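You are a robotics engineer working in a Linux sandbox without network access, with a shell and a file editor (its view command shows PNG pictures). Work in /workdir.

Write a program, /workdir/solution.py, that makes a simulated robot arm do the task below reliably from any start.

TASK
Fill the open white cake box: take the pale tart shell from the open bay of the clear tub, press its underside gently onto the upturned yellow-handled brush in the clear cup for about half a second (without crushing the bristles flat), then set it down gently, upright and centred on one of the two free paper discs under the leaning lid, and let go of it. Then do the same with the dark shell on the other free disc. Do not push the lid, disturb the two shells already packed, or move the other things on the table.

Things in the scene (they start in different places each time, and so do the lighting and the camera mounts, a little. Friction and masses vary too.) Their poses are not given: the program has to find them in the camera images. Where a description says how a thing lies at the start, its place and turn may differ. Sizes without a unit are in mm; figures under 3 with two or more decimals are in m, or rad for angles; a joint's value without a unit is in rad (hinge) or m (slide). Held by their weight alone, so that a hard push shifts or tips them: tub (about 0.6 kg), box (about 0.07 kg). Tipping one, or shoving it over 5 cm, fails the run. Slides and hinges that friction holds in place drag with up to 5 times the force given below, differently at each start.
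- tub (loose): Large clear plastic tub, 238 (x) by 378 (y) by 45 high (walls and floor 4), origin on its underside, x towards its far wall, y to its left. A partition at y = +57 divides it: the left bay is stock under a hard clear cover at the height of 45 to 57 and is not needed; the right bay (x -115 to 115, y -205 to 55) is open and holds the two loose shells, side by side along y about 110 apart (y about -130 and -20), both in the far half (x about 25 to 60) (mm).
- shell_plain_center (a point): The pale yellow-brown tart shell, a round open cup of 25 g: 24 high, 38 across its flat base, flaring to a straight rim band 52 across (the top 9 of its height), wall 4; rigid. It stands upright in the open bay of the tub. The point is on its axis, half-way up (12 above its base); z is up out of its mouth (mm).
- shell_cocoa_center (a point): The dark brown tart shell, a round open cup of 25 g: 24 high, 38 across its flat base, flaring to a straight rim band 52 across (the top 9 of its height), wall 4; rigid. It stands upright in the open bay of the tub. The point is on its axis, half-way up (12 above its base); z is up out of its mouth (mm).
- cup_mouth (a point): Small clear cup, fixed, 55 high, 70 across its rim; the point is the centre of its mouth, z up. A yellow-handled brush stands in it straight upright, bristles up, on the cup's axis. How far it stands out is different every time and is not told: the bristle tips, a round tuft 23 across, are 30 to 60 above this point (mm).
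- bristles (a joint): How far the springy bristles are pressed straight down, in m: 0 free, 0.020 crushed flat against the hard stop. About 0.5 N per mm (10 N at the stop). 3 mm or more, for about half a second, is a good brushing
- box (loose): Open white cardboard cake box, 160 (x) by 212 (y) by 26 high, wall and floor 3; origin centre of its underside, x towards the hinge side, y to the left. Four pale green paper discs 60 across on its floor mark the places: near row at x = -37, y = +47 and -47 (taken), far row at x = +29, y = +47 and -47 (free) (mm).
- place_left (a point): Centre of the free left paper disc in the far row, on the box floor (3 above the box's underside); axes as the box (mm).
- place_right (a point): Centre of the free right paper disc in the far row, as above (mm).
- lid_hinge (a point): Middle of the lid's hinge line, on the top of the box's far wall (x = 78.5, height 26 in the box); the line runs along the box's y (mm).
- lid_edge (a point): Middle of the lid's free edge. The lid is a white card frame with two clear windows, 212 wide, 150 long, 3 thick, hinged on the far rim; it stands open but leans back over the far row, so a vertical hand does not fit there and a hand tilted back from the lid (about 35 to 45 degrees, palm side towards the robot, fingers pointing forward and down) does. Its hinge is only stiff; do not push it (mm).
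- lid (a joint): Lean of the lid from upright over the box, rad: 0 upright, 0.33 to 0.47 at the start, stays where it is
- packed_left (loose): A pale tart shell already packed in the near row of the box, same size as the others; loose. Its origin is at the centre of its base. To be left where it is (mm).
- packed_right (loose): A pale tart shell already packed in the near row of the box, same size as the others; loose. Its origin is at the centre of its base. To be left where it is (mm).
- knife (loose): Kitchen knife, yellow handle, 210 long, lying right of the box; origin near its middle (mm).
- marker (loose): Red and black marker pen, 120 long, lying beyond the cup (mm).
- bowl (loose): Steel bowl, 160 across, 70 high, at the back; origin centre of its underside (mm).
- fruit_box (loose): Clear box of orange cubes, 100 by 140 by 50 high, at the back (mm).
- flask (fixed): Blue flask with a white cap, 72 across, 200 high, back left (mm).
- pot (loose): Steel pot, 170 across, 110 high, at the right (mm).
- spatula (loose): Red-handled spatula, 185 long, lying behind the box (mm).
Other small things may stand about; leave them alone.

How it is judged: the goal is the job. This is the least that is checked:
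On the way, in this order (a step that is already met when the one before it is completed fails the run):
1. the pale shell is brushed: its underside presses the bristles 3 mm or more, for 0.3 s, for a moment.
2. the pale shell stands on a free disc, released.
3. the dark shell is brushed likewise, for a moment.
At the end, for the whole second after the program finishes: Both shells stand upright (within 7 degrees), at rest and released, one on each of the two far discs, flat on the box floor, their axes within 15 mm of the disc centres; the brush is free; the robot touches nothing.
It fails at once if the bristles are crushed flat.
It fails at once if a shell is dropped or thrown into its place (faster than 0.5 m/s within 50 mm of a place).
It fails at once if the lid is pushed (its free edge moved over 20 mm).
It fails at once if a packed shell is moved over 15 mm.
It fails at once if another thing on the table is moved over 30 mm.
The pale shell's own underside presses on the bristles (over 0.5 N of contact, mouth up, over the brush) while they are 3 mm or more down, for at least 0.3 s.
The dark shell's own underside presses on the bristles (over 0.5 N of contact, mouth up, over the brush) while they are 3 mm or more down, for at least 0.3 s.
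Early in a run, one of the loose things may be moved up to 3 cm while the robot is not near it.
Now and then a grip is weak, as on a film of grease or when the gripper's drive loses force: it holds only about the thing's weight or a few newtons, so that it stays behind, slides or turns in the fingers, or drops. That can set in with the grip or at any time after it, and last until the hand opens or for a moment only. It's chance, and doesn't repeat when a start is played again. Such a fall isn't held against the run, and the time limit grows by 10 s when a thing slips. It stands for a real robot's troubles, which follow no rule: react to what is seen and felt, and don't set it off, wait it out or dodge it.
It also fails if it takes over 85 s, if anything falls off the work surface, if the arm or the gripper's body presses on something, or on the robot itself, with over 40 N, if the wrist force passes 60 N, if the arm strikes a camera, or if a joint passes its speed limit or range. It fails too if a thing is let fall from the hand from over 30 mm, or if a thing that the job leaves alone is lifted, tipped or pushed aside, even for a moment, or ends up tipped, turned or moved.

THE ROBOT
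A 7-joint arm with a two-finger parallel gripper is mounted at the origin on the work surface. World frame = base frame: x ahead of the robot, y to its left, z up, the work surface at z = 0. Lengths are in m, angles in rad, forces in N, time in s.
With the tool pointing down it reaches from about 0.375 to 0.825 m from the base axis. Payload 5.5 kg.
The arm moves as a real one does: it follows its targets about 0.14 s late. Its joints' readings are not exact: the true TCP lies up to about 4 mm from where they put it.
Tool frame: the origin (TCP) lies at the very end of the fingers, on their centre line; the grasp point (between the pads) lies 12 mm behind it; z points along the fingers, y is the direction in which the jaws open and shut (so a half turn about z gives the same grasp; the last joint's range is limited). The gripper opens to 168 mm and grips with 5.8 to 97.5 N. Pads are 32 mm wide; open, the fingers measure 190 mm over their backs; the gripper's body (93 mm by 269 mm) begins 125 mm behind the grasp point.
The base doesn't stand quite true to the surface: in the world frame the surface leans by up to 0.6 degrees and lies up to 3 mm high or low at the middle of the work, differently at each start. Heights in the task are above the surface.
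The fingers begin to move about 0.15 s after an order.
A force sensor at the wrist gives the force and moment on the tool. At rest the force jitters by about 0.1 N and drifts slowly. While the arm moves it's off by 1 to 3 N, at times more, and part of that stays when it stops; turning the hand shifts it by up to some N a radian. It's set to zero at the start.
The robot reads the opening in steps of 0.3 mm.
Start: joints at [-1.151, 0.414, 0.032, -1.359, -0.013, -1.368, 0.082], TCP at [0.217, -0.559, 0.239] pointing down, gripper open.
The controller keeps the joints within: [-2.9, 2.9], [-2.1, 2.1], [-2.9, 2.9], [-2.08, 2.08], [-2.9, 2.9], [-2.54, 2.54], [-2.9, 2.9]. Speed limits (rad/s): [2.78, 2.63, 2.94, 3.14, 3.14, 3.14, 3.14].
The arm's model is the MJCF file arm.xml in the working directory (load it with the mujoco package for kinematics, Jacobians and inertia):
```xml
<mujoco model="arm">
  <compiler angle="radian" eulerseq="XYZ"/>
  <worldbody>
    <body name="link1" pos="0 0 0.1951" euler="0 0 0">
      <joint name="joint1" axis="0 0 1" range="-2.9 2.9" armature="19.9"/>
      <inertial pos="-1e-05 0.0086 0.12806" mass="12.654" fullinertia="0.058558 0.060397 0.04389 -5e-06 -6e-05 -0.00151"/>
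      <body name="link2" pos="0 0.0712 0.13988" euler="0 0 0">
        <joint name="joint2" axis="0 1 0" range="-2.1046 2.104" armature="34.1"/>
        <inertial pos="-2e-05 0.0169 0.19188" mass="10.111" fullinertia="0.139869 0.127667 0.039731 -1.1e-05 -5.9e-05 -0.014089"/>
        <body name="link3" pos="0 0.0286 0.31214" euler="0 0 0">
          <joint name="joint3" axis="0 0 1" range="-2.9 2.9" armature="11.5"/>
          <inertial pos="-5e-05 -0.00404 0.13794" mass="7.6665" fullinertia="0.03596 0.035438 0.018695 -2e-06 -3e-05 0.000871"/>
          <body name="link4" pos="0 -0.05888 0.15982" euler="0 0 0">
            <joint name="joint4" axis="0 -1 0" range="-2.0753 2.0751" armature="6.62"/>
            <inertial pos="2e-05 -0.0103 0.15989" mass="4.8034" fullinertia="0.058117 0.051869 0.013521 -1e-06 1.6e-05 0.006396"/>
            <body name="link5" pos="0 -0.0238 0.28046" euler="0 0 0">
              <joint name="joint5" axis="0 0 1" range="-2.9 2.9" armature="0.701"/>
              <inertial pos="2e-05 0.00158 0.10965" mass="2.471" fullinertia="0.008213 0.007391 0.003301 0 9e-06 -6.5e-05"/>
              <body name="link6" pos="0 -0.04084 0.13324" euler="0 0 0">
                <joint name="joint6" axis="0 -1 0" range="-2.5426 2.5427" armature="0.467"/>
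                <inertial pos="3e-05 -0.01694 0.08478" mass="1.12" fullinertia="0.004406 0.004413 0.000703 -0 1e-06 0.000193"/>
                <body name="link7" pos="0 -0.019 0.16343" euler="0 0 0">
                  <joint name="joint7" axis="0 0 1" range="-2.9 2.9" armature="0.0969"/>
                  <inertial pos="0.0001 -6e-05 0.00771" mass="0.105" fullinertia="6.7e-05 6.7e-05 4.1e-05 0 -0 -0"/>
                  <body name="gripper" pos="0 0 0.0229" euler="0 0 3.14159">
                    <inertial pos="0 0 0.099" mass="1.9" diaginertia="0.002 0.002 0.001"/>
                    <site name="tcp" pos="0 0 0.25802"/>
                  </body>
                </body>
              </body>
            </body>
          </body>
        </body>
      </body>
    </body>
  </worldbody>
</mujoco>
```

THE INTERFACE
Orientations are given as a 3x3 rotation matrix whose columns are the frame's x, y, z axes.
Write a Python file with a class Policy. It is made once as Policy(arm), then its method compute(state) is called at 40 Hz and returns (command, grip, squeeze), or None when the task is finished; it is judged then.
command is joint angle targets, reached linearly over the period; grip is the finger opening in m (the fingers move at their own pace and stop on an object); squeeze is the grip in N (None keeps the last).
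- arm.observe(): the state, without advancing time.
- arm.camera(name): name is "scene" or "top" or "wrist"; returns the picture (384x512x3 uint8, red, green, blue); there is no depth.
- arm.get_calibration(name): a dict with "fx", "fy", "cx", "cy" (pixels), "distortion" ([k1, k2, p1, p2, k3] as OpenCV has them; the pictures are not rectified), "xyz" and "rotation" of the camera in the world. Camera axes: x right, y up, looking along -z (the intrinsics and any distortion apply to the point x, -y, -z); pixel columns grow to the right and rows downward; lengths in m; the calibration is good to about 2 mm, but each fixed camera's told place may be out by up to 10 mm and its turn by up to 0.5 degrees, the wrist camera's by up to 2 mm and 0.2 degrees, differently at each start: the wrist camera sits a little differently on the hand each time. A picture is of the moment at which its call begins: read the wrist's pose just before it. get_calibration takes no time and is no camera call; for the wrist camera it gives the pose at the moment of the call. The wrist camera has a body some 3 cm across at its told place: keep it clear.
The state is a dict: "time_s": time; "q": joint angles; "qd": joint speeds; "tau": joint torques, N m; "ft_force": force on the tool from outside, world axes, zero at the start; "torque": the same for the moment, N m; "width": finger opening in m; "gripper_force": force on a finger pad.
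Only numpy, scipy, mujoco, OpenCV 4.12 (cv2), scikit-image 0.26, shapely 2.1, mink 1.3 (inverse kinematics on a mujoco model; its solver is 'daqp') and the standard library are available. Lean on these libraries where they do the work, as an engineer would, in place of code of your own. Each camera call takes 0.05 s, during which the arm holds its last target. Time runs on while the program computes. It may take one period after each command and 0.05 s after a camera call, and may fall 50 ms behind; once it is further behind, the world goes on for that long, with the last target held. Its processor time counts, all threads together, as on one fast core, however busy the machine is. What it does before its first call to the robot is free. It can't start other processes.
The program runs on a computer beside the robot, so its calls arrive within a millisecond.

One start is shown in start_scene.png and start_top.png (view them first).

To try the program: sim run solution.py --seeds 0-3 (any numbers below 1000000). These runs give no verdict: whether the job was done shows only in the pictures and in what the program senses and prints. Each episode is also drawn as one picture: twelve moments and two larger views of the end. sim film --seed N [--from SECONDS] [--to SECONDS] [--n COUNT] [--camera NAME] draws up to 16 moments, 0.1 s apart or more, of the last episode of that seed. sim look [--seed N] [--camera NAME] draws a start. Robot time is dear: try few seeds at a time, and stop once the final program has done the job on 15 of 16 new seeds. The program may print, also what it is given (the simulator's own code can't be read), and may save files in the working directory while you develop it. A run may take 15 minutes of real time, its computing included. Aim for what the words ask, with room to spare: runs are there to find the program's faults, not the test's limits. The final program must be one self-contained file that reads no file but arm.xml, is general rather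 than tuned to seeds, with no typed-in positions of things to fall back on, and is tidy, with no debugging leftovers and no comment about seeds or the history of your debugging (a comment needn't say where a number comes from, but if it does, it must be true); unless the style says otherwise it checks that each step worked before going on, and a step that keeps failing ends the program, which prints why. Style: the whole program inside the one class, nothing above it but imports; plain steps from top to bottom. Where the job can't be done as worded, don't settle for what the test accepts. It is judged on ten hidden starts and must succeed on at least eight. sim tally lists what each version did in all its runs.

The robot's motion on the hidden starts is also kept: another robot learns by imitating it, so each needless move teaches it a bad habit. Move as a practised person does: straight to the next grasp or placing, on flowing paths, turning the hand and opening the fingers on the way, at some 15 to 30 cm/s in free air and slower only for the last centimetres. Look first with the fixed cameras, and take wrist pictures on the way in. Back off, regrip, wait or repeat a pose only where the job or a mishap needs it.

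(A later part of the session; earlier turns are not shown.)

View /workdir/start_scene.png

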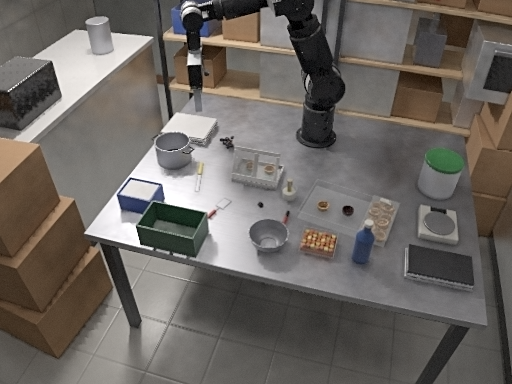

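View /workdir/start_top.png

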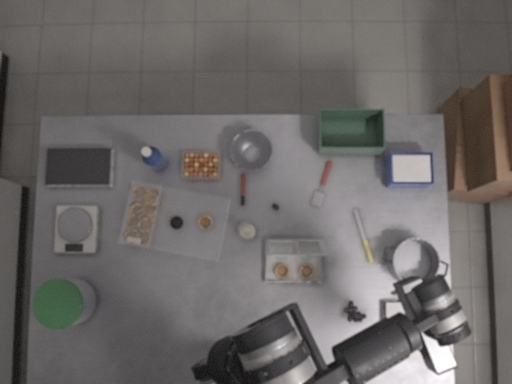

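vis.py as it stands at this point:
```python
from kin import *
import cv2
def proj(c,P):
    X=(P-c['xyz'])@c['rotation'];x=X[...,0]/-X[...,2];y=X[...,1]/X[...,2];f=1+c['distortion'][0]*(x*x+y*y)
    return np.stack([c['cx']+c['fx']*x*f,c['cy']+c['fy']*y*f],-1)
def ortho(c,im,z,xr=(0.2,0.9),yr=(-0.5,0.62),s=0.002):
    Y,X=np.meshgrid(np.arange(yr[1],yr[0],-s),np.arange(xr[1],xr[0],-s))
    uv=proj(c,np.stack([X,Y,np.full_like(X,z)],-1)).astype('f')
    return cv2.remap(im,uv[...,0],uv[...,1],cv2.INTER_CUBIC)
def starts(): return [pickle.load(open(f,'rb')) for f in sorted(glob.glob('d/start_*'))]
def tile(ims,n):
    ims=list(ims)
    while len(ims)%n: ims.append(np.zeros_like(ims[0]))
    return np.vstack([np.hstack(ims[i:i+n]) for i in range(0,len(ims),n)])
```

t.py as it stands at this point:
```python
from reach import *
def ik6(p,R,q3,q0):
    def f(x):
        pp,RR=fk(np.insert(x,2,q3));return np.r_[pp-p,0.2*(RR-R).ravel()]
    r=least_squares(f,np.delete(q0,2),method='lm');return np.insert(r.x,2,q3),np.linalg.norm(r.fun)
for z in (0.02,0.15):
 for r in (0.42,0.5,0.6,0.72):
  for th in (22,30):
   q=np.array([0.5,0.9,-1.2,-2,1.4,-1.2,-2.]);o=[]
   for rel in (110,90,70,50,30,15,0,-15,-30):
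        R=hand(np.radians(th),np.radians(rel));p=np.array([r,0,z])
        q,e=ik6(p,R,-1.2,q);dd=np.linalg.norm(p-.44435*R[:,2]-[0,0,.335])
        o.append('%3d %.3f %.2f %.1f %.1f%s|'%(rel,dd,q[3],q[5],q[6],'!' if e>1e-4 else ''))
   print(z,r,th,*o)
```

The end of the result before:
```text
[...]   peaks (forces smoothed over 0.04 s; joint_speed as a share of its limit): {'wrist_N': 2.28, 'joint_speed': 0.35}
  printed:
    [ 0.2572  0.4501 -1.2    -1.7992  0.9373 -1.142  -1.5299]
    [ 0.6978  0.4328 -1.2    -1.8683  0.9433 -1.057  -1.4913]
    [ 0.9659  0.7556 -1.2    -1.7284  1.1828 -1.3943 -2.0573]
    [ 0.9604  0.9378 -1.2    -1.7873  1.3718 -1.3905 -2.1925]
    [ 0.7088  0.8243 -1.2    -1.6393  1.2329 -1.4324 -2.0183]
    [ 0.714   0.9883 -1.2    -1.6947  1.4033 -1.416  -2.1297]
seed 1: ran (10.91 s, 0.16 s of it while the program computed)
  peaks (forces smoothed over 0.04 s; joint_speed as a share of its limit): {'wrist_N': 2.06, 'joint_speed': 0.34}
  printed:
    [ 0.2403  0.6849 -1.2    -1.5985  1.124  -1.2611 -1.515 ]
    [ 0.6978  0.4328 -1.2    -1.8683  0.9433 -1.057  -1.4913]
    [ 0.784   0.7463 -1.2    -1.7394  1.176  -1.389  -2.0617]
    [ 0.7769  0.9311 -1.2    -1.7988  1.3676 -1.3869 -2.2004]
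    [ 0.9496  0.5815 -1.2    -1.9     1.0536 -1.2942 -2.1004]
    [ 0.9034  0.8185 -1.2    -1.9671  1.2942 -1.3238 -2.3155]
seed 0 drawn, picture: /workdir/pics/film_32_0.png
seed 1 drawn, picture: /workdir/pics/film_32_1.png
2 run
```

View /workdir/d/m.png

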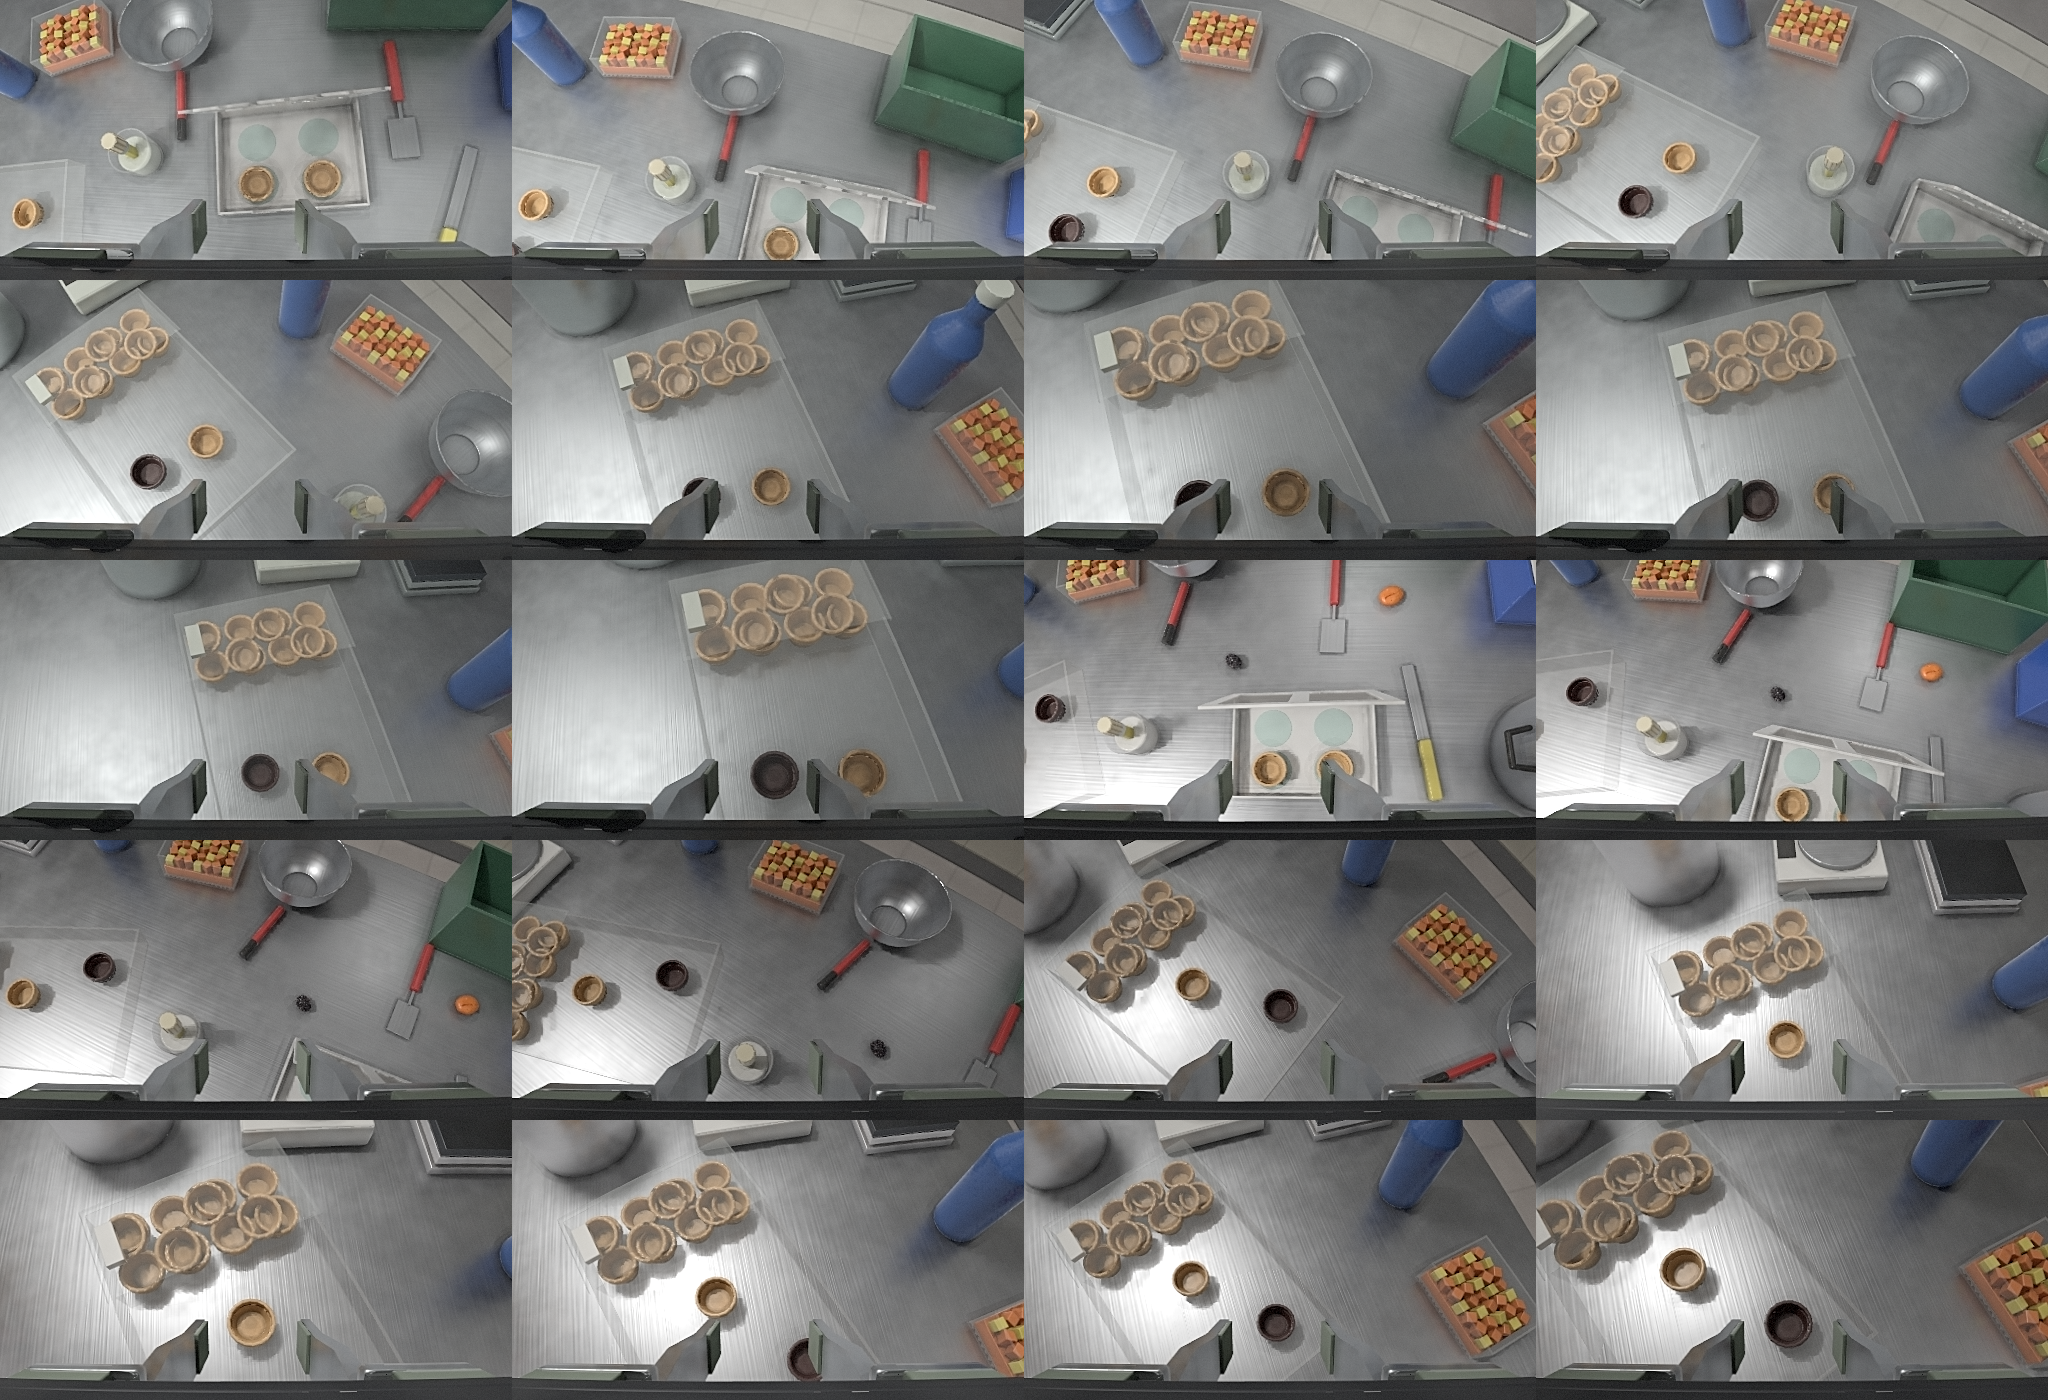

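```bash
cd /workdir; python -c "
from vis import *
m=cv2.imread('d/m.png')
P=[(128,152),(668,178),(1246,174),(1830,168),(1128,730),(1660,735),(178,1028),(748,1060),(1286,492),(774,774),(250,1322),(1788,1324),(258,160),(1272,748),(862,772)]
ims=[cv2.resize(m[y-45:y+45,x-45:x+45],None,fx=4.4,fy=4.4,interpolation=cv2.INTER_CUBIC) for x,y in P]
cv2.imwrite('d/z.png',tile(ims,4))"
```

View /workdir/d/z.png

View /workdir/pics/film_32_0.png

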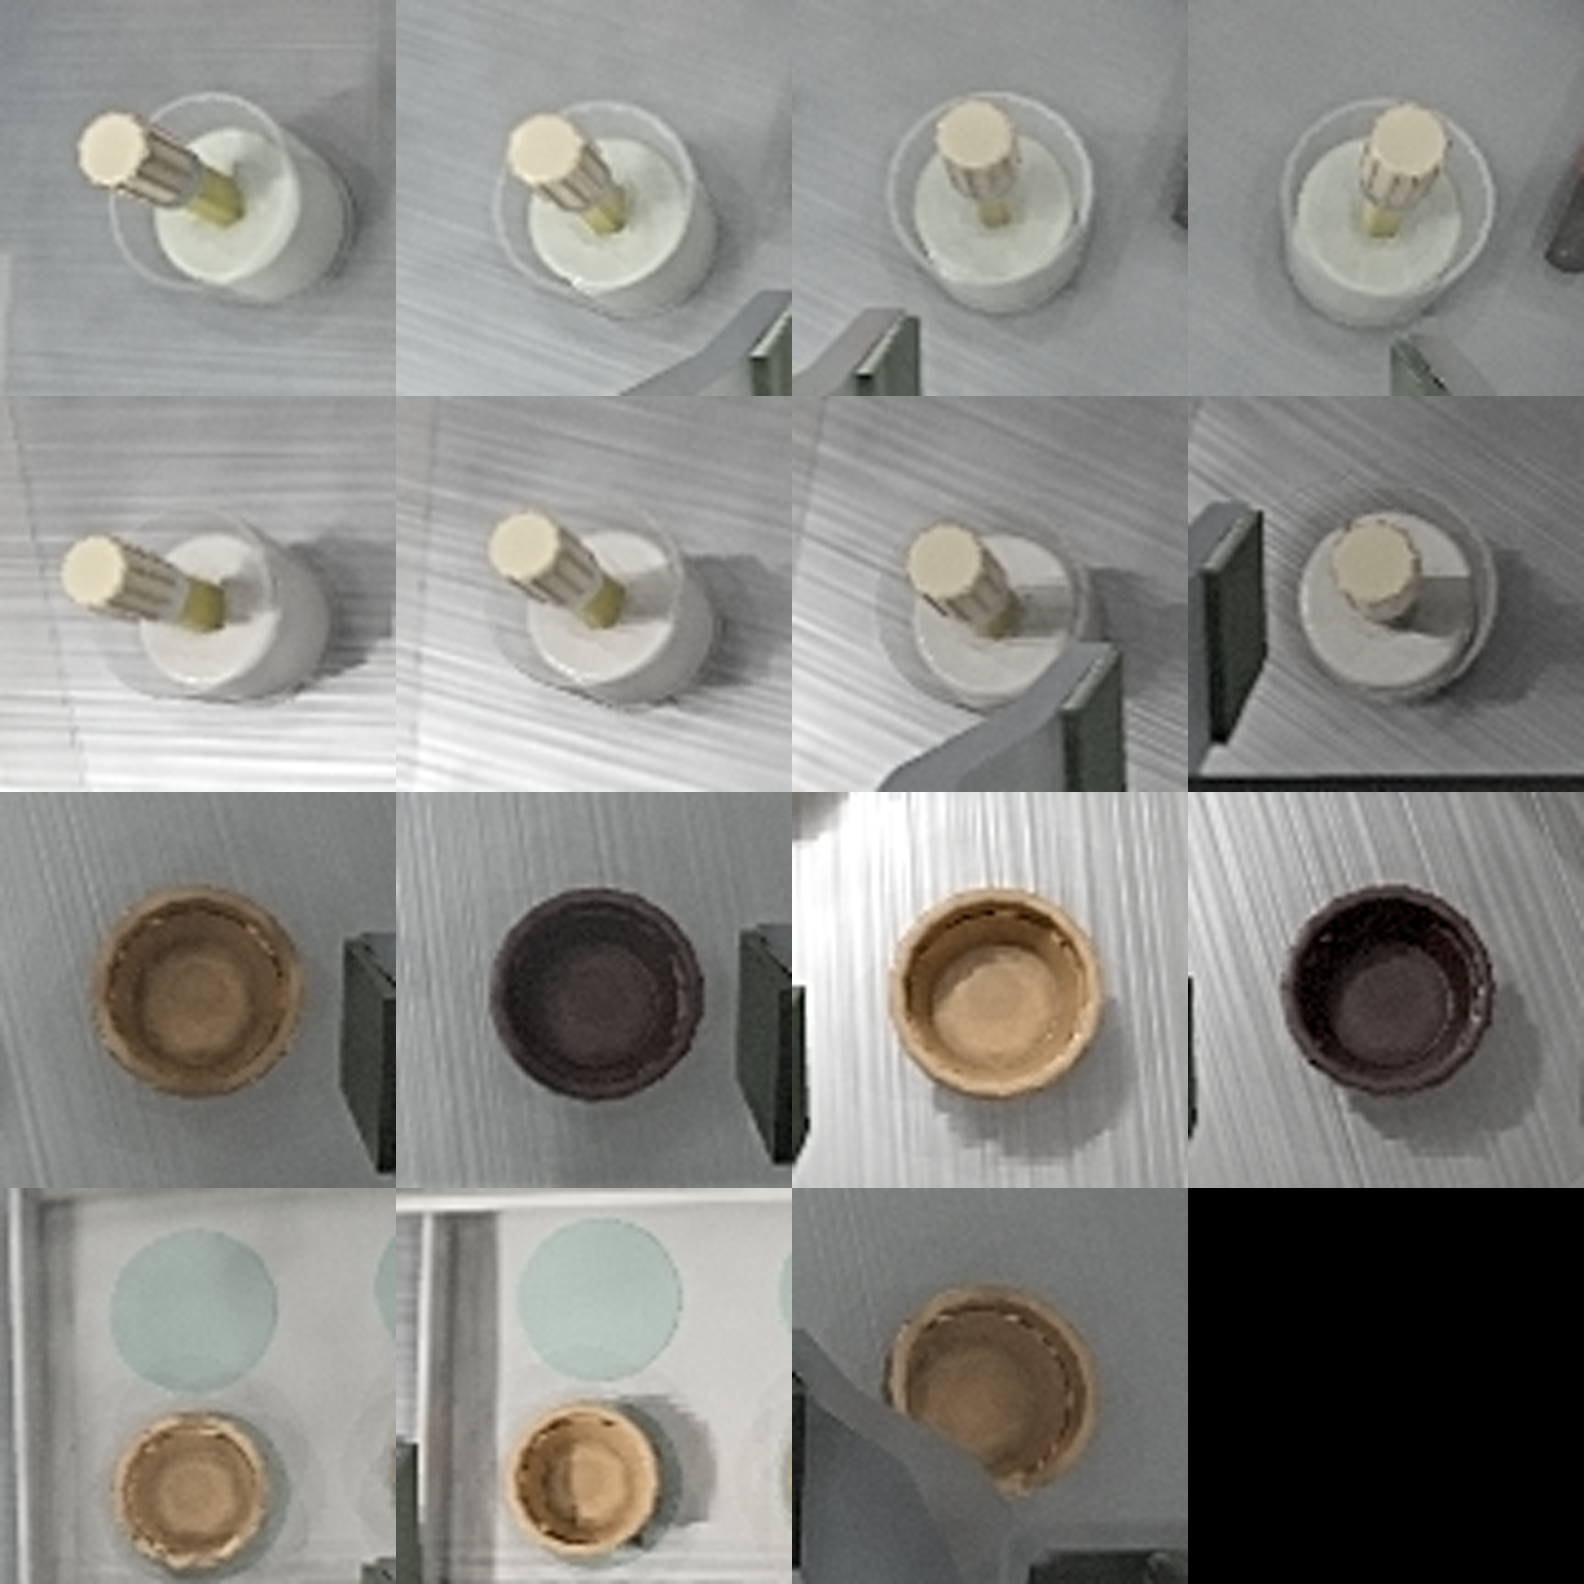

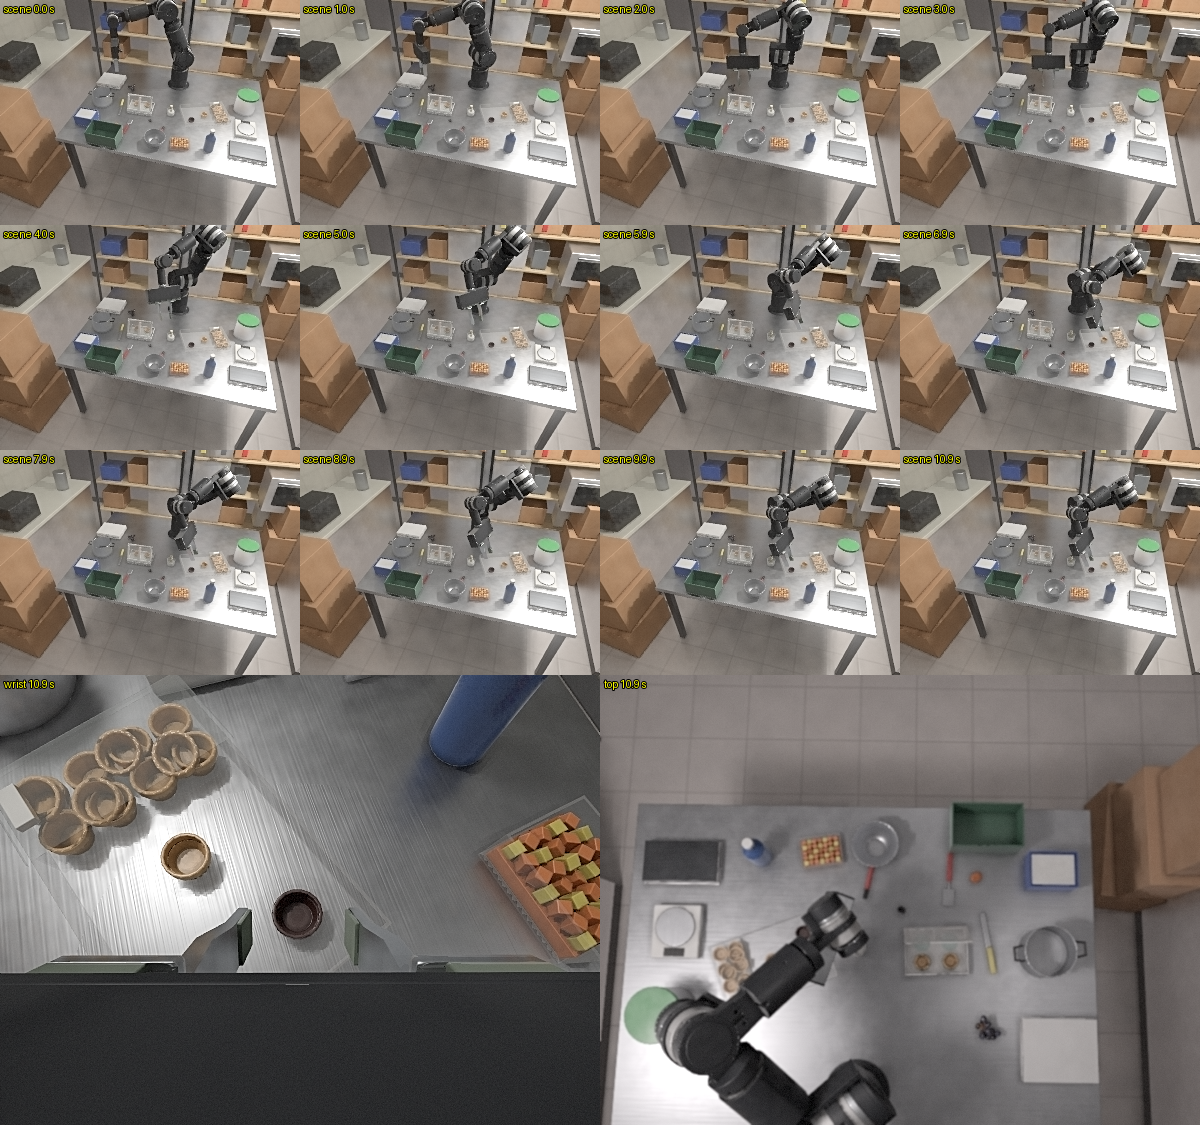

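```bash
cd /workdir; cat > wr.py <<'E'
from vis import *
import itertools,time
def hand_mask(c,p,R,w):
    m=np.ones((384,512),'uint8')
    def hull(xs,ys,zs):
        P=p+np.array(list(itertools.product(xs,ys,zs)))@R.T
        cv2.fillConvexPoly(m,cv2.convexHull(proj(c,P).round().astype('int32')),0)
    for s in(-1,1):
        hull((-.019,.019),(s*(w/2-.001),s*(w/2+.015)),(.002,-.05))
        hull((-.019,.019),(s*(w/2),s*(w/2+.023)),(-.04,-.137))
    m[int(proj(c,p+R@[.032,0,-.137])[1]):]=0
    return m
def feat(kind,rgb,wb):
    L=np.log(rgb.astype('f')+8)-wb;r,g,b=L[...,0],L[...,1],L[...,2]
    if kind=='pale': return np.clip(r-b,0,.6)
    if kind=='dark': return -(g+b)/2+(r-g)
    if kind=='disc': return np.clip(g-r,0,.15)
    return np.clip(g-b-2*np.maximum(0,abs(r-g)-.1),0,.2)
PROF=dict(pale=[(.026,.003),(.026,-.004),(.019,-.0195)],disc=[(.03,0)],tuft=[(.0115,0)]);PROF['dark']=PROF['pale']
def sample(c,im,mask,P):
    uv=proj(c,P).astype('f');return cv2.remap(im,uv[...,0],uv[...,1],cv2.INTER_LINEAR),cv2.remap(mask,uv[...,0],uv[...,1],cv2.INTER_NEAREST)
def find(c,im,mask,kind,g,rng):
    wb=np.median(np.log(im[:240:6,::6].reshape(-1,3)+8.),0).astype('f');r=PROF[kind][0][0];st=r/12
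    lean=(g-c['xyz'])[:2]/(c['xyz'][2]-g[2])
    n=int(rng/st)+17;u=np.mgrid[-n:n+1,-n:n+1].transpose(1,2,0)*st
    rgb,ok=sample(c,im,mask,g+np.pad(u,((0,0),(0,0),(0,1))));ok=ok.astype('f');f=feat(kind,rgb,wb)*ok
    k=u[n-17:n+18,n-17:n+18];d=np.linalg.norm(k,axis=2);out=(d>1.1*r)&(d<1.4*r)
    if kind=='tuft':out&=k@lean>-.2*d*np.linalg.norm(lean)
    mean=lambda K:(cv2.filter2D(f,-1,(K/K.sum()).astype('f')),cv2.filter2D(ok,-1,(K/K.sum()).astype('f')))
    (a,na),(b,nb)=mean(d<.95*r),mean(out)
    sc=((a/(na+1e-3)-b/(nb+1e-3))*(np.minimum(na,nb)>.5))[17:-17,17:-17]
    i=np.unravel_index(sc.argmax(),sc.shape);g=g+[*u[17:-17,17:-17][i],0];con=sc.max()
    an=np.arange(48)*np.pi/24;N=np.c_[np.cos(an),np.sin(an)]
    if kind=='tuft':N=N[N@lean>-.35*np.linalg.norm(lean)]
    h=np.max([rr+dz*N@lean for rr,dz in PROF[kind]],0);A=np.c_[N,h];scale=0
    off=np.arange(-12,13)*.0004
    for _ in range(2):
        P=g+np.pad(((h*(1+scale))[:,None]+off)[...,None]*N[:,None],((0,0),(0,0),(0,1)))
        rgb,ok=sample(c,im,mask,P)
        gr=-np.gradient(cv2.GaussianBlur(feat(kind,rgb,wb),(7,1),1.5,borderType=cv2.BORDER_REPLICATE),axis=1)
        w=np.maximum(gr-.6*gr.max(1,keepdims=True),0);e=(w@off)/(w.sum(1)+1e-9)
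        good=ok.all(1)&(gr.max(1)>.3*np.median(gr.max(1)));w=good*1.
        for j in range(5):
            x=np.linalg.solve(A.T@(A*w[:,None])+np.diag([1e-3,1e-3,1e-5 if kind!='tuft' else 1e-2]),A.T@(w*e));res=e-A@x;w=good/(1+(res/.0006)**2)
        g=g+[x[0],x[1],0];scale+=x[2]
    return g,scale,con,(good&(abs(res)<.001)).mean()
def tri(V):
    A=0;b=0
    for o,g in V:
        d=(g-o)/np.linalg.norm(g-o);M=np.eye(3)-np.outer(d,d);A=A+M;b=b+M@o
    X=np.linalg.solve(A,b);return X,[np.linalg.norm(np.cross(X-o,(g-o)/np.linalg.norm(g-o)))*1e3 for o,g in V]
if __name__=='__main__':
  for f in sorted(glob.glob('d/ex2_*')):
    r,O=pickle.load(open(f,'rb'));by=(r['a']-r['b'])/.094
    cup=[.477,.0126] if r['left'][0]<.52 else [.58,.04]
    for st,c,im in O[::4]:
        p,R=fk(st['q']);print(R.T@(c['xyz']-p))
    for kind,g in [('pale',[*r['pale'],.0235]),('dark',[*r['dark'],.0235]),('disc',[*r['left'],.003]),('disc',[*(r['left']-.094*by),.003]),('tuft',[*cup,.1])]:
        V=[]
        for k,(st,c,im) in enumerate(O):
            p,R=fk(st['q']);m=hand_mask(c,p,R,st['width']);t=time.time()
            x,s,con,q=find(c,im,m,kind,np.array(g),.04)
            if q>.6 and con>.03:
                V.append((c['xyz'],x));print('  ',kind,k,x*1e3,'zsize %.1f con %.2f q %.2f lean %.2f ms %.0f'%(1e3*(c['xyz'][2]-(c['xyz'][2]-x[2])/(1+s)),con,q,np.linalg.norm((x-c['xyz'])[:2])/(c['xyz']-x)[2],1e3*(time.time()-t)))
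        X,res=tri(V);print(kind,X*1e3,np.round(res,1))
E
python wr.py
```

```text
[ 0.0646  0.0023 -0.2378]
[ 0.0646  0.0023 -0.2378]
[ 0.0646  0.0023 -0.2378]
   pale 1 [475.8207 191.1     23.5   ] zsize -36.4 con 0.44 q 0.67 lean 0.89 ms 4
   pale 2 [476.1669 191.1071  23.5   ] zsize -33.4 con 0.46 q 0.62 lean 0.71 ms 4
   pale 3 [476.5802 190.9103  23.5   ] zsize -29.1 con 0.45 q 0.67 lean 0.58 ms 4
   pale 4 [477.383  189.5734  23.5   ] zsize -15.6 con 0.42 q 0.71 lean 0.40 ms 4
pale [476.3694 188.2511  27.3092] [0.5 0.2 0.5 0.7]
   dark 3 [383.4293 201.782   23.5   ] zsize -42.1 con 1.48 q 0.69 lean 0.61 ms 4
   dark 4 [384.2952 201.134   23.5   ] zsize -29.8 con 1.29 q 0.69 lean 0.45 ms 4
   dark 8 [384.7488 202.4056  23.5   ] zsize -0.7 con 0.98 q 0.69 lean 0.20 ms 4
dark [384.1119 201.9672  23.0308] [0.7 0.6 0.8]
   disc 0 [ 613.9028 -197.8367    3.    ] zsize -4.0 con 0.07 q 0.92 lean 0.35 ms 4
   disc 1 [ 614.0742 -198.3344    3.    ] zsize -6.7 con 0.07 q 0.75 lean 0.24 ms 4
disc [ 613.3947 -198.2796    5.2011] [0.2 0.2]
   disc 0 [ 625.9324 -290.6421    3.    ] zsize -4.7 con 0.07 q 1.00 lean 0.33 ms 4
disc [   3.0333 -220.946  1886.2421] [0.]
Traceback (most recent call last):
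ValueError: not enough values to unpack (expected 2, got 0)

During handling of the above exception, another exception occurred:

Traceback (most recent call last):
  File "/workdir/wr.py", line 65, in <module>
    X,res=tri(V);print(kind,X*1e3,np.round(res,1))
          ~~~^^^
  File "/workdir/wr.py", line 51, in tri
    X=np.linalg.solve(A,b);return X,[np.linalg.norm(np.cross(X-o,(g-o)/np.linalg.norm(g-o)))*1e3 for o,g in V]
numpy.linalg.LinAlgError: 0-dimensional array given. Array must be at least two-dimensional
```

```bash
cd /workdir; cat > t.py <<'E'
from wr import *
ims=[]
for f in sorted(glob.glob('d/ex2_*')):
    r,O=pickle.load(open(f,'rb'));cup=[.477,.0126] if r['left'][0]<.52 else [.6,.0]
    print(r['cups'])
    for kind,g,ks in [('pale',[*r['pale'],.0235],(3,5,6)),('dark',[*r['dark'],.0235],(4,9)),('tuft',[*cup,.1],(0,1,3))]:
      for k in ks:
        st,c,im=O[k];p,R=fk(st['q']);m=hand_mask(c,p,R,st['width'])
        x,s,con,q=find(c,im,m,kind,np.array(g),.05);print(kind,k,x,s,con,q)
        u=np.mgrid[-120:120,-120:120].transpose(1,2,0)*.0003
        rgb,ok=sample(c,im,m,x+np.pad(u,((0,0),(0,0),(0,1))))
        F=feat(kind,rgb,np.median(np.log(im[:240:6,::6].reshape(-1,3)+8.),0).astype('f'));F=cv2.normalize(F,None,0,255,cv2.NORM_MINMAX).astype('uint8')
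        for o in (rgb*(1-.5*(ok==0))[...,None],np.dstack([F]*3)):
            o=np.ascontiguousarray(o,'uint8')
            for a in np.arange(24)*np.pi/12:cv2.circle(o,(int(120+PROF[kind][0][0]/.0003*np.cos(a)),int(120+PROF[kind][0][0]/.0003*np.sin(a))),1,(255,0,0),-1)
            ims.append(o)
cv2.imwrite('d/m.png',tile(ims,8)[...,::-1])
E
python t.py
```

View /workdir/d/m.png

```text
[(array([0.752, 0.338]), np.float32(0.052970648)), (array([ 0.822, -0.516]), np.float32(0.04613495)), (array([0.838, 0.172]), np.float32(0.039816268)), (array([ 0.492, -0.438]), np.float32(0.03965004))]
pale 3 [0.4766 0.1909 0.0235] -0.11149015144042004 0.4538597 0.6666666666666666
pale 5 [0.4778 0.1899 0.0235] -0.10830161470312502 0.39392188 0.5208333333333334
pale 6 [0.4776 0.1905 0.0235] -0.11376854954436688 0.40192473 0.4791666666666667
dark 4 [0.3843 0.2011 0.0235] -0.11734336950795224 1.2919719 0.6875
dark 9 [0.3845 0.2018 0.0235] -0.050759031589356324 1.0993655 0.5625
tuft 0 [ 0.5677 -0.0548  0.1   ] -0.003356637968026107 0.095652506 0.3793103448275862
tuft 1 [ 0.5844 -0.0137  0.1   ] 0.0048003104437678015 0.09416466 0.8333333333333334
tuft 3 [ 0.584  -0.0137  0.1   ] 0.0062757843668699975 0.088760994 0.8275862068965517
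[(array([ 0.462, -0.428]), np.float32(0.094201386)), (array([0.826, 0.098]), np.float32(0.05063863)), (array([ 0.76 , -0.334]), np.float32(0.04245956)), (array([0.824, 0.19 ]), np.float32(0.041758355))]
pale 3 [0.4239 0.291  0.0235] -0.09736575405717927 0.43492365 0.7708333333333334
pale 5 [0.4281 0.288  0.0235] -0.06424112667952296 0.4551765 0.7708333333333334
pale 6 [0.4276 0.2876 0.0235] -0.05820349573587998 0.45318073 0.625
dark 4 [0.5214 0.1916 0.0235] -0.09205243293714609 1.4694284 0.7708333333333334
dark 9 [0.522  0.1912 0.0235] -0.09056897590992685 1.6037052 0.6041666666666666
tuft 0 [ 0.4616 -0.0316  0.1   ] -0.003042689217962442 0.10657036 0.3448275862068966
tuft 1 [0.4739 0.0112 0.1   ] 0.00484860538624686 0.09245569 0.896551724137931
tuft 3 [0.475  0.0111 0.1   ] 0.002254315996672005 0.09132544 0.896551724137931
```

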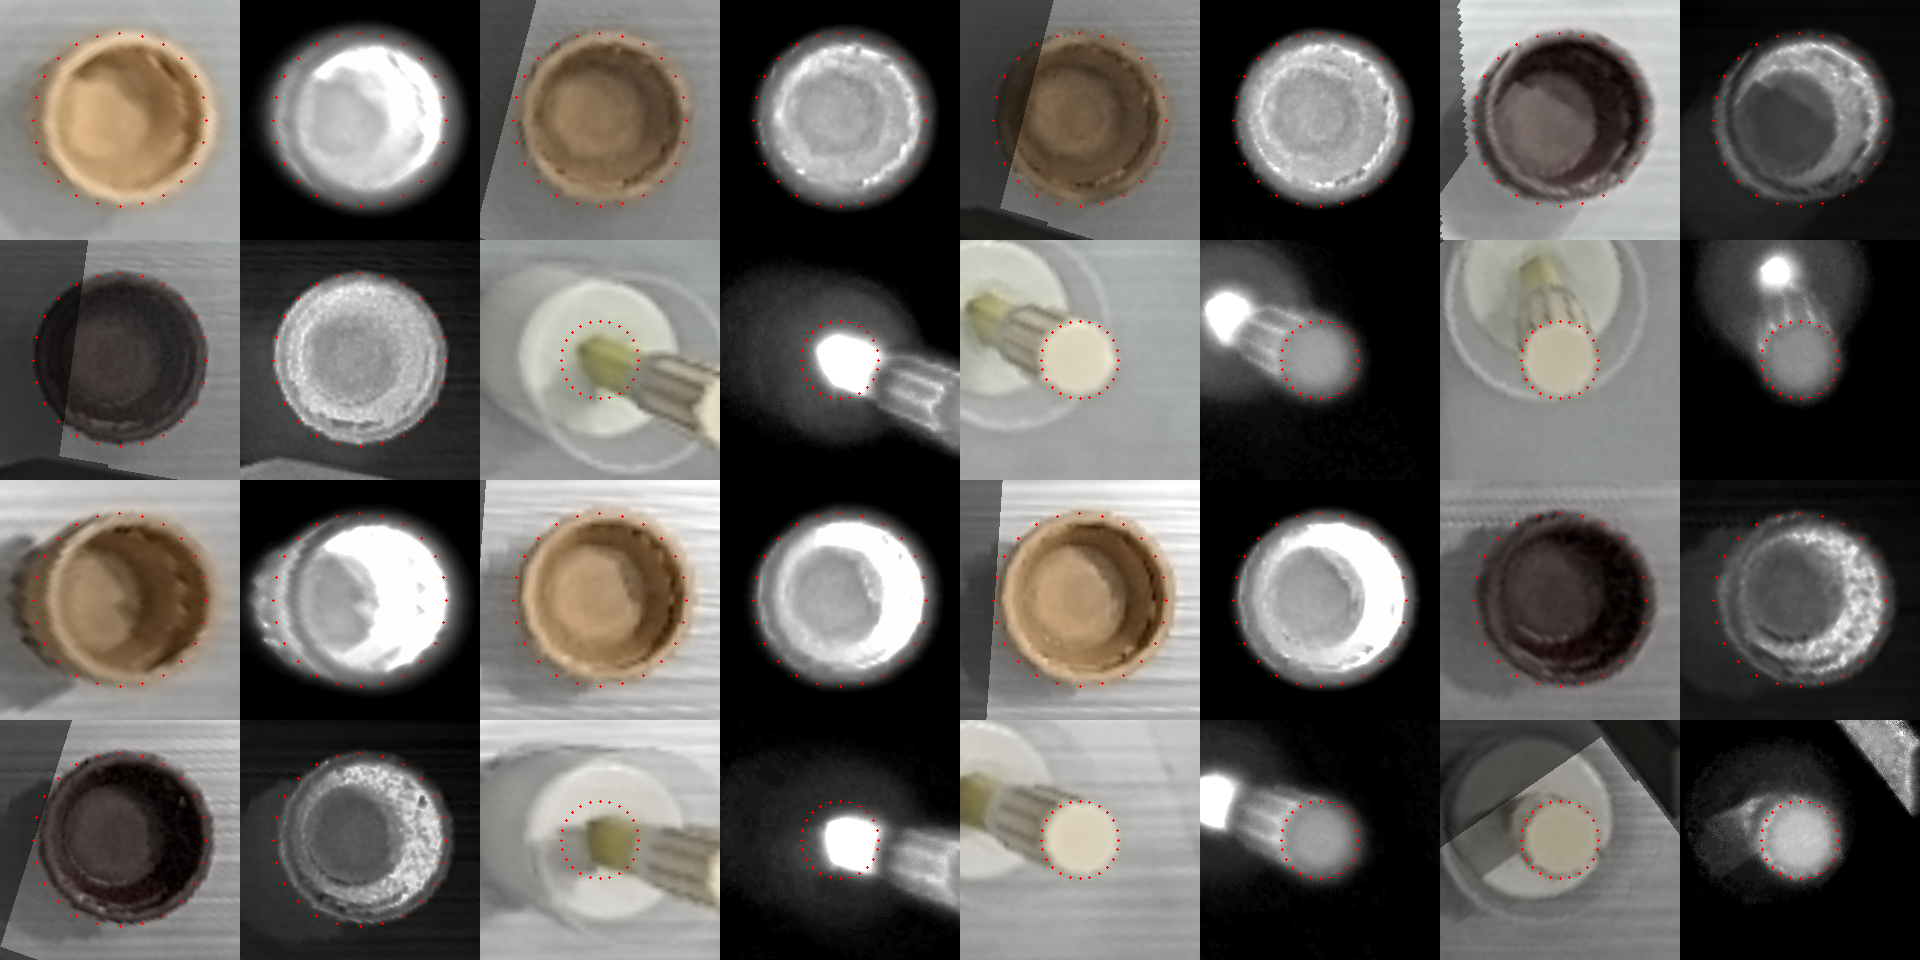

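```bash
cd /workdir; python - <<'E'
s=open('wr.py').read()
s=s.replace("return np.clip(g-b-2*np.maximum(0,abs(r-g)-.1),0,.2)","return np.clip(np.minimum(g-b,.44-(g-b))-2*np.maximum(0,abs(r-g)-.1),0,.2)")
s=s.replace("cv2.GaussianBlur(feat(kind,rgb,wb),(7,1)","cv2.GaussianBlur((rgb*np.exp(wb.mean()-wb))@np.array(LIN[kind],'f'),(7,1)")
s=s.replace("def sample(","LIN=dict(pale=(1,0,-1),dark=(0,-.5,-.5),disc=(-1,.7,.3),tuft=(.5,.5,-1))\ndef sample(")
s=s.replace("[.58,.04]","[.584,-.01]").replace("(.026,.003),(.026,-.004)","(.0255,.002),(.0255,-.003)")
open('wr.py','w').write(s)
E
python wr.py
```

```text
[ 0.0646  0.0023 -0.2378]
[ 0.0646  0.0023 -0.2378]
[ 0.0646  0.0023 -0.2378]
   pale 1 [475.2395 194.3786  23.5   ] zsize 4.1 con 0.43 q 0.75 lean 0.90 ms 5
   pale 2 [475.4165 194.335   23.5   ] zsize 5.9 con 0.45 q 0.79 lean 0.72 ms 4
   pale 3 [475.9362 193.5165  23.5   ] zsize 16.3 con 0.45 q 0.81 lean 0.58 ms 4
   pale 4 [476.07   192.5474  23.5   ] zsize 24.0 con 0.42 q 1.00 lean 0.41 ms 5
   pale 5 [476.8302 191.7951  23.5   ] zsize 27.0 con 0.40 q 0.90 lean 0.22 ms 4
   pale 6 [476.7749 191.3571  23.5   ] zsize 25.4 con 0.41 q 0.69 lean 0.20 ms 4
pale [475.8409 190.6373  28.2589] [0.5 0.5 0.4 0.1 0.7 0.6]
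   dark 3 [383.0577 203.9034  23.5   ] zsize 3.6 con 1.49 q 0.81 lean 0.61 ms 4
   dark 4 [383.747  202.6131  23.5   ] zsize 10.1 con 1.30 q 0.71 lean 0.45 ms 4
   dark 8 [384.0856 202.2462  23.5   ] zsize 22.0 con 0.99 q 0.73 lean 0.20 ms 4
   dark 9 [383.8029 201.6914  23.5   ] zsize 24.7 con 1.10 q 0.65 lean 0.19 ms 4
dark [383.8423 201.2668  27.3275] [0.4 0.6 0.2 0.3]
   disc 0 [ 613.649  -197.6451    3.    ] zsize -3.8 con 0.07 q 0.83 lean 0.35 ms 4
   disc 1 [ 613.9885 -198.5015    3.    ] zsize -1.3 con 0.07 q 0.75 lean 0.24 ms 4
disc [ 612.818  -198.4005    6.7154] [0.3 0.3]
   disc 0 [ 625.787  -290.5084    3.    ] zsize -3.3 con 0.07 q 0.83 lean 0.33 ms 4
disc [ 597.0434 -287.3162   89.9913] [0.]
   tuft 0 [583.648 -14.179 100.   ] zsize 99.7 con 0.09 q 0.97 lean 0.84 ms 7
   tuft 1 [583.5682 -14.8049 100.    ] zsize 99.4 con 0.09 q 1.00 lean 0.55 ms 6
   tuft 2 [583.499  -14.4039 100.    ] zsize 99.0 con 0.09 q 1.00 lean 0.42 ms 6
   tuft 3 [583.4123 -13.9918 100.    ] zsize 100.3 con 0.09 q 1.00 lean 0.45 ms 6
   tuft 4 [583.9072 -13.8908 100.    ] zsize 100.2 con 0.10 q 0.63 lean 0.44 ms 6
tuft [583.8085 -14.066   99.386 ] [0.3 0.4 0.2 0.2 0.3]
[ 0.0646  0.0023 -0.2378]
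[ 0.0646  0.0023 -0.2378]
[ 0.0646  0.0023 -0.2378]
   pale 2 [423.1911 295.6458  23.5   ] zsize 13.7 con 0.41 q 0.77 lean 1.01 ms 4
   pale 3 [423.6038 294.1029  23.5   ] zsize 16.3 con 0.43 q 0.90 lean 0.82 ms 4
   pale 4 [424.9699 291.3845  23.5   ] zsize 20.2 con 0.43 q 0.98 lean 0.54 ms 4
   pale 5 [426.915  290.0476  23.5   ] zsize 26.9 con 0.46 q 1.00 lean 0.25 ms 4
   pale 6 [426.9352 289.8485  23.5   ] zsize 27.8 con 0.46 q 0.83 lean 0.23 ms 4
   pale 7 [425.7514 290.0551  23.5   ] zsize 29.0 con 0.43 q 0.81 lean 0.38 ms 4
   pale 8 [424.8454 290.797   23.5   ] zsize 26.1 con 0.38 q 1.00 lean 0.52 ms 4
   pale 9 [424.365  291.3313  23.5   ] zsize 24.1 con 0.38 q 0.96 lean 0.60 ms 4
pale [425.5716 288.1427  30.0492] [2.5 1.9 0.4 1.4 1.4 1.  0.7 0.6]
   dark 1 [518.8077 197.7331  23.5   ] zsize 1.1 con 1.55 q 0.73 lean 0.99 ms 4
   dark 2 [519.4279 196.389   23.5   ] zsize 10.6 con 1.62 q 0.79 lean 0.81 ms 4
   dark 3 [520.1044 195.3266  23.5   ] zsize 15.3 con 1.54 q 0.90 lean 0.62 ms 4
   dark 4 [520.9779 193.0381  23.5   ] zsize 23.5 con 1.49 q 0.88 lean 0.35 ms 4
   dark 8 [521.4289 192.835   23.5   ] zsize 23.1 con 1.50 q 0.90 lean 0.23 ms 4
   dark 9 [521.3336 192.7169  23.5   ] zsize 23.1 con 1.63 q 0.79 lean 0.23 ms 4
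dark [519.4035 191.9251  28.9271] [2.3 1.3 0.5 0.7 1.7 1.7]
   disc 0 [ 494.697  -207.4597    3.    ] zsize 0.3 con 0.07 q 0.96 lean 0.27 ms 4
   disc 1 [ 494.8783 -208.5401    3.    ] zsize -1.7 con 0.07 q 0.94 lean 0.23 ms 4
disc [ 492.9594 -208.7039   11.0798] [0.1 0.1]
   disc 0 [ 498.9928 -301.5324    3.    ] zsize -3.4 con 0.08 q 0.92 lean 0.24 ms 4
disc [ 354.9075 -266.0281  616.5512] [0.]
   tuft 0 [473.1442  11.5659 100.    ] zsize 99.7 con 0.09 q 1.00 lean 0.86 ms 6
   tuft 1 [473.3506  10.8801 100.    ] zsize 99.0 con 0.09 q 1.00 lean 0.67 ms 6
   tuft 2 [474.0274  10.7481 100.    ] zsize 99.1 con 0.10 q 1.00 lean 0.44 ms 6
   tuft 3 [474.6735  10.9758 100.    ] zsize 100.4 con 0.09 q 1.00 lean 0.21 ms 6
tuft [473.7459  10.8915 100.3014] [0.8 0.5 0.4 0.9]
```

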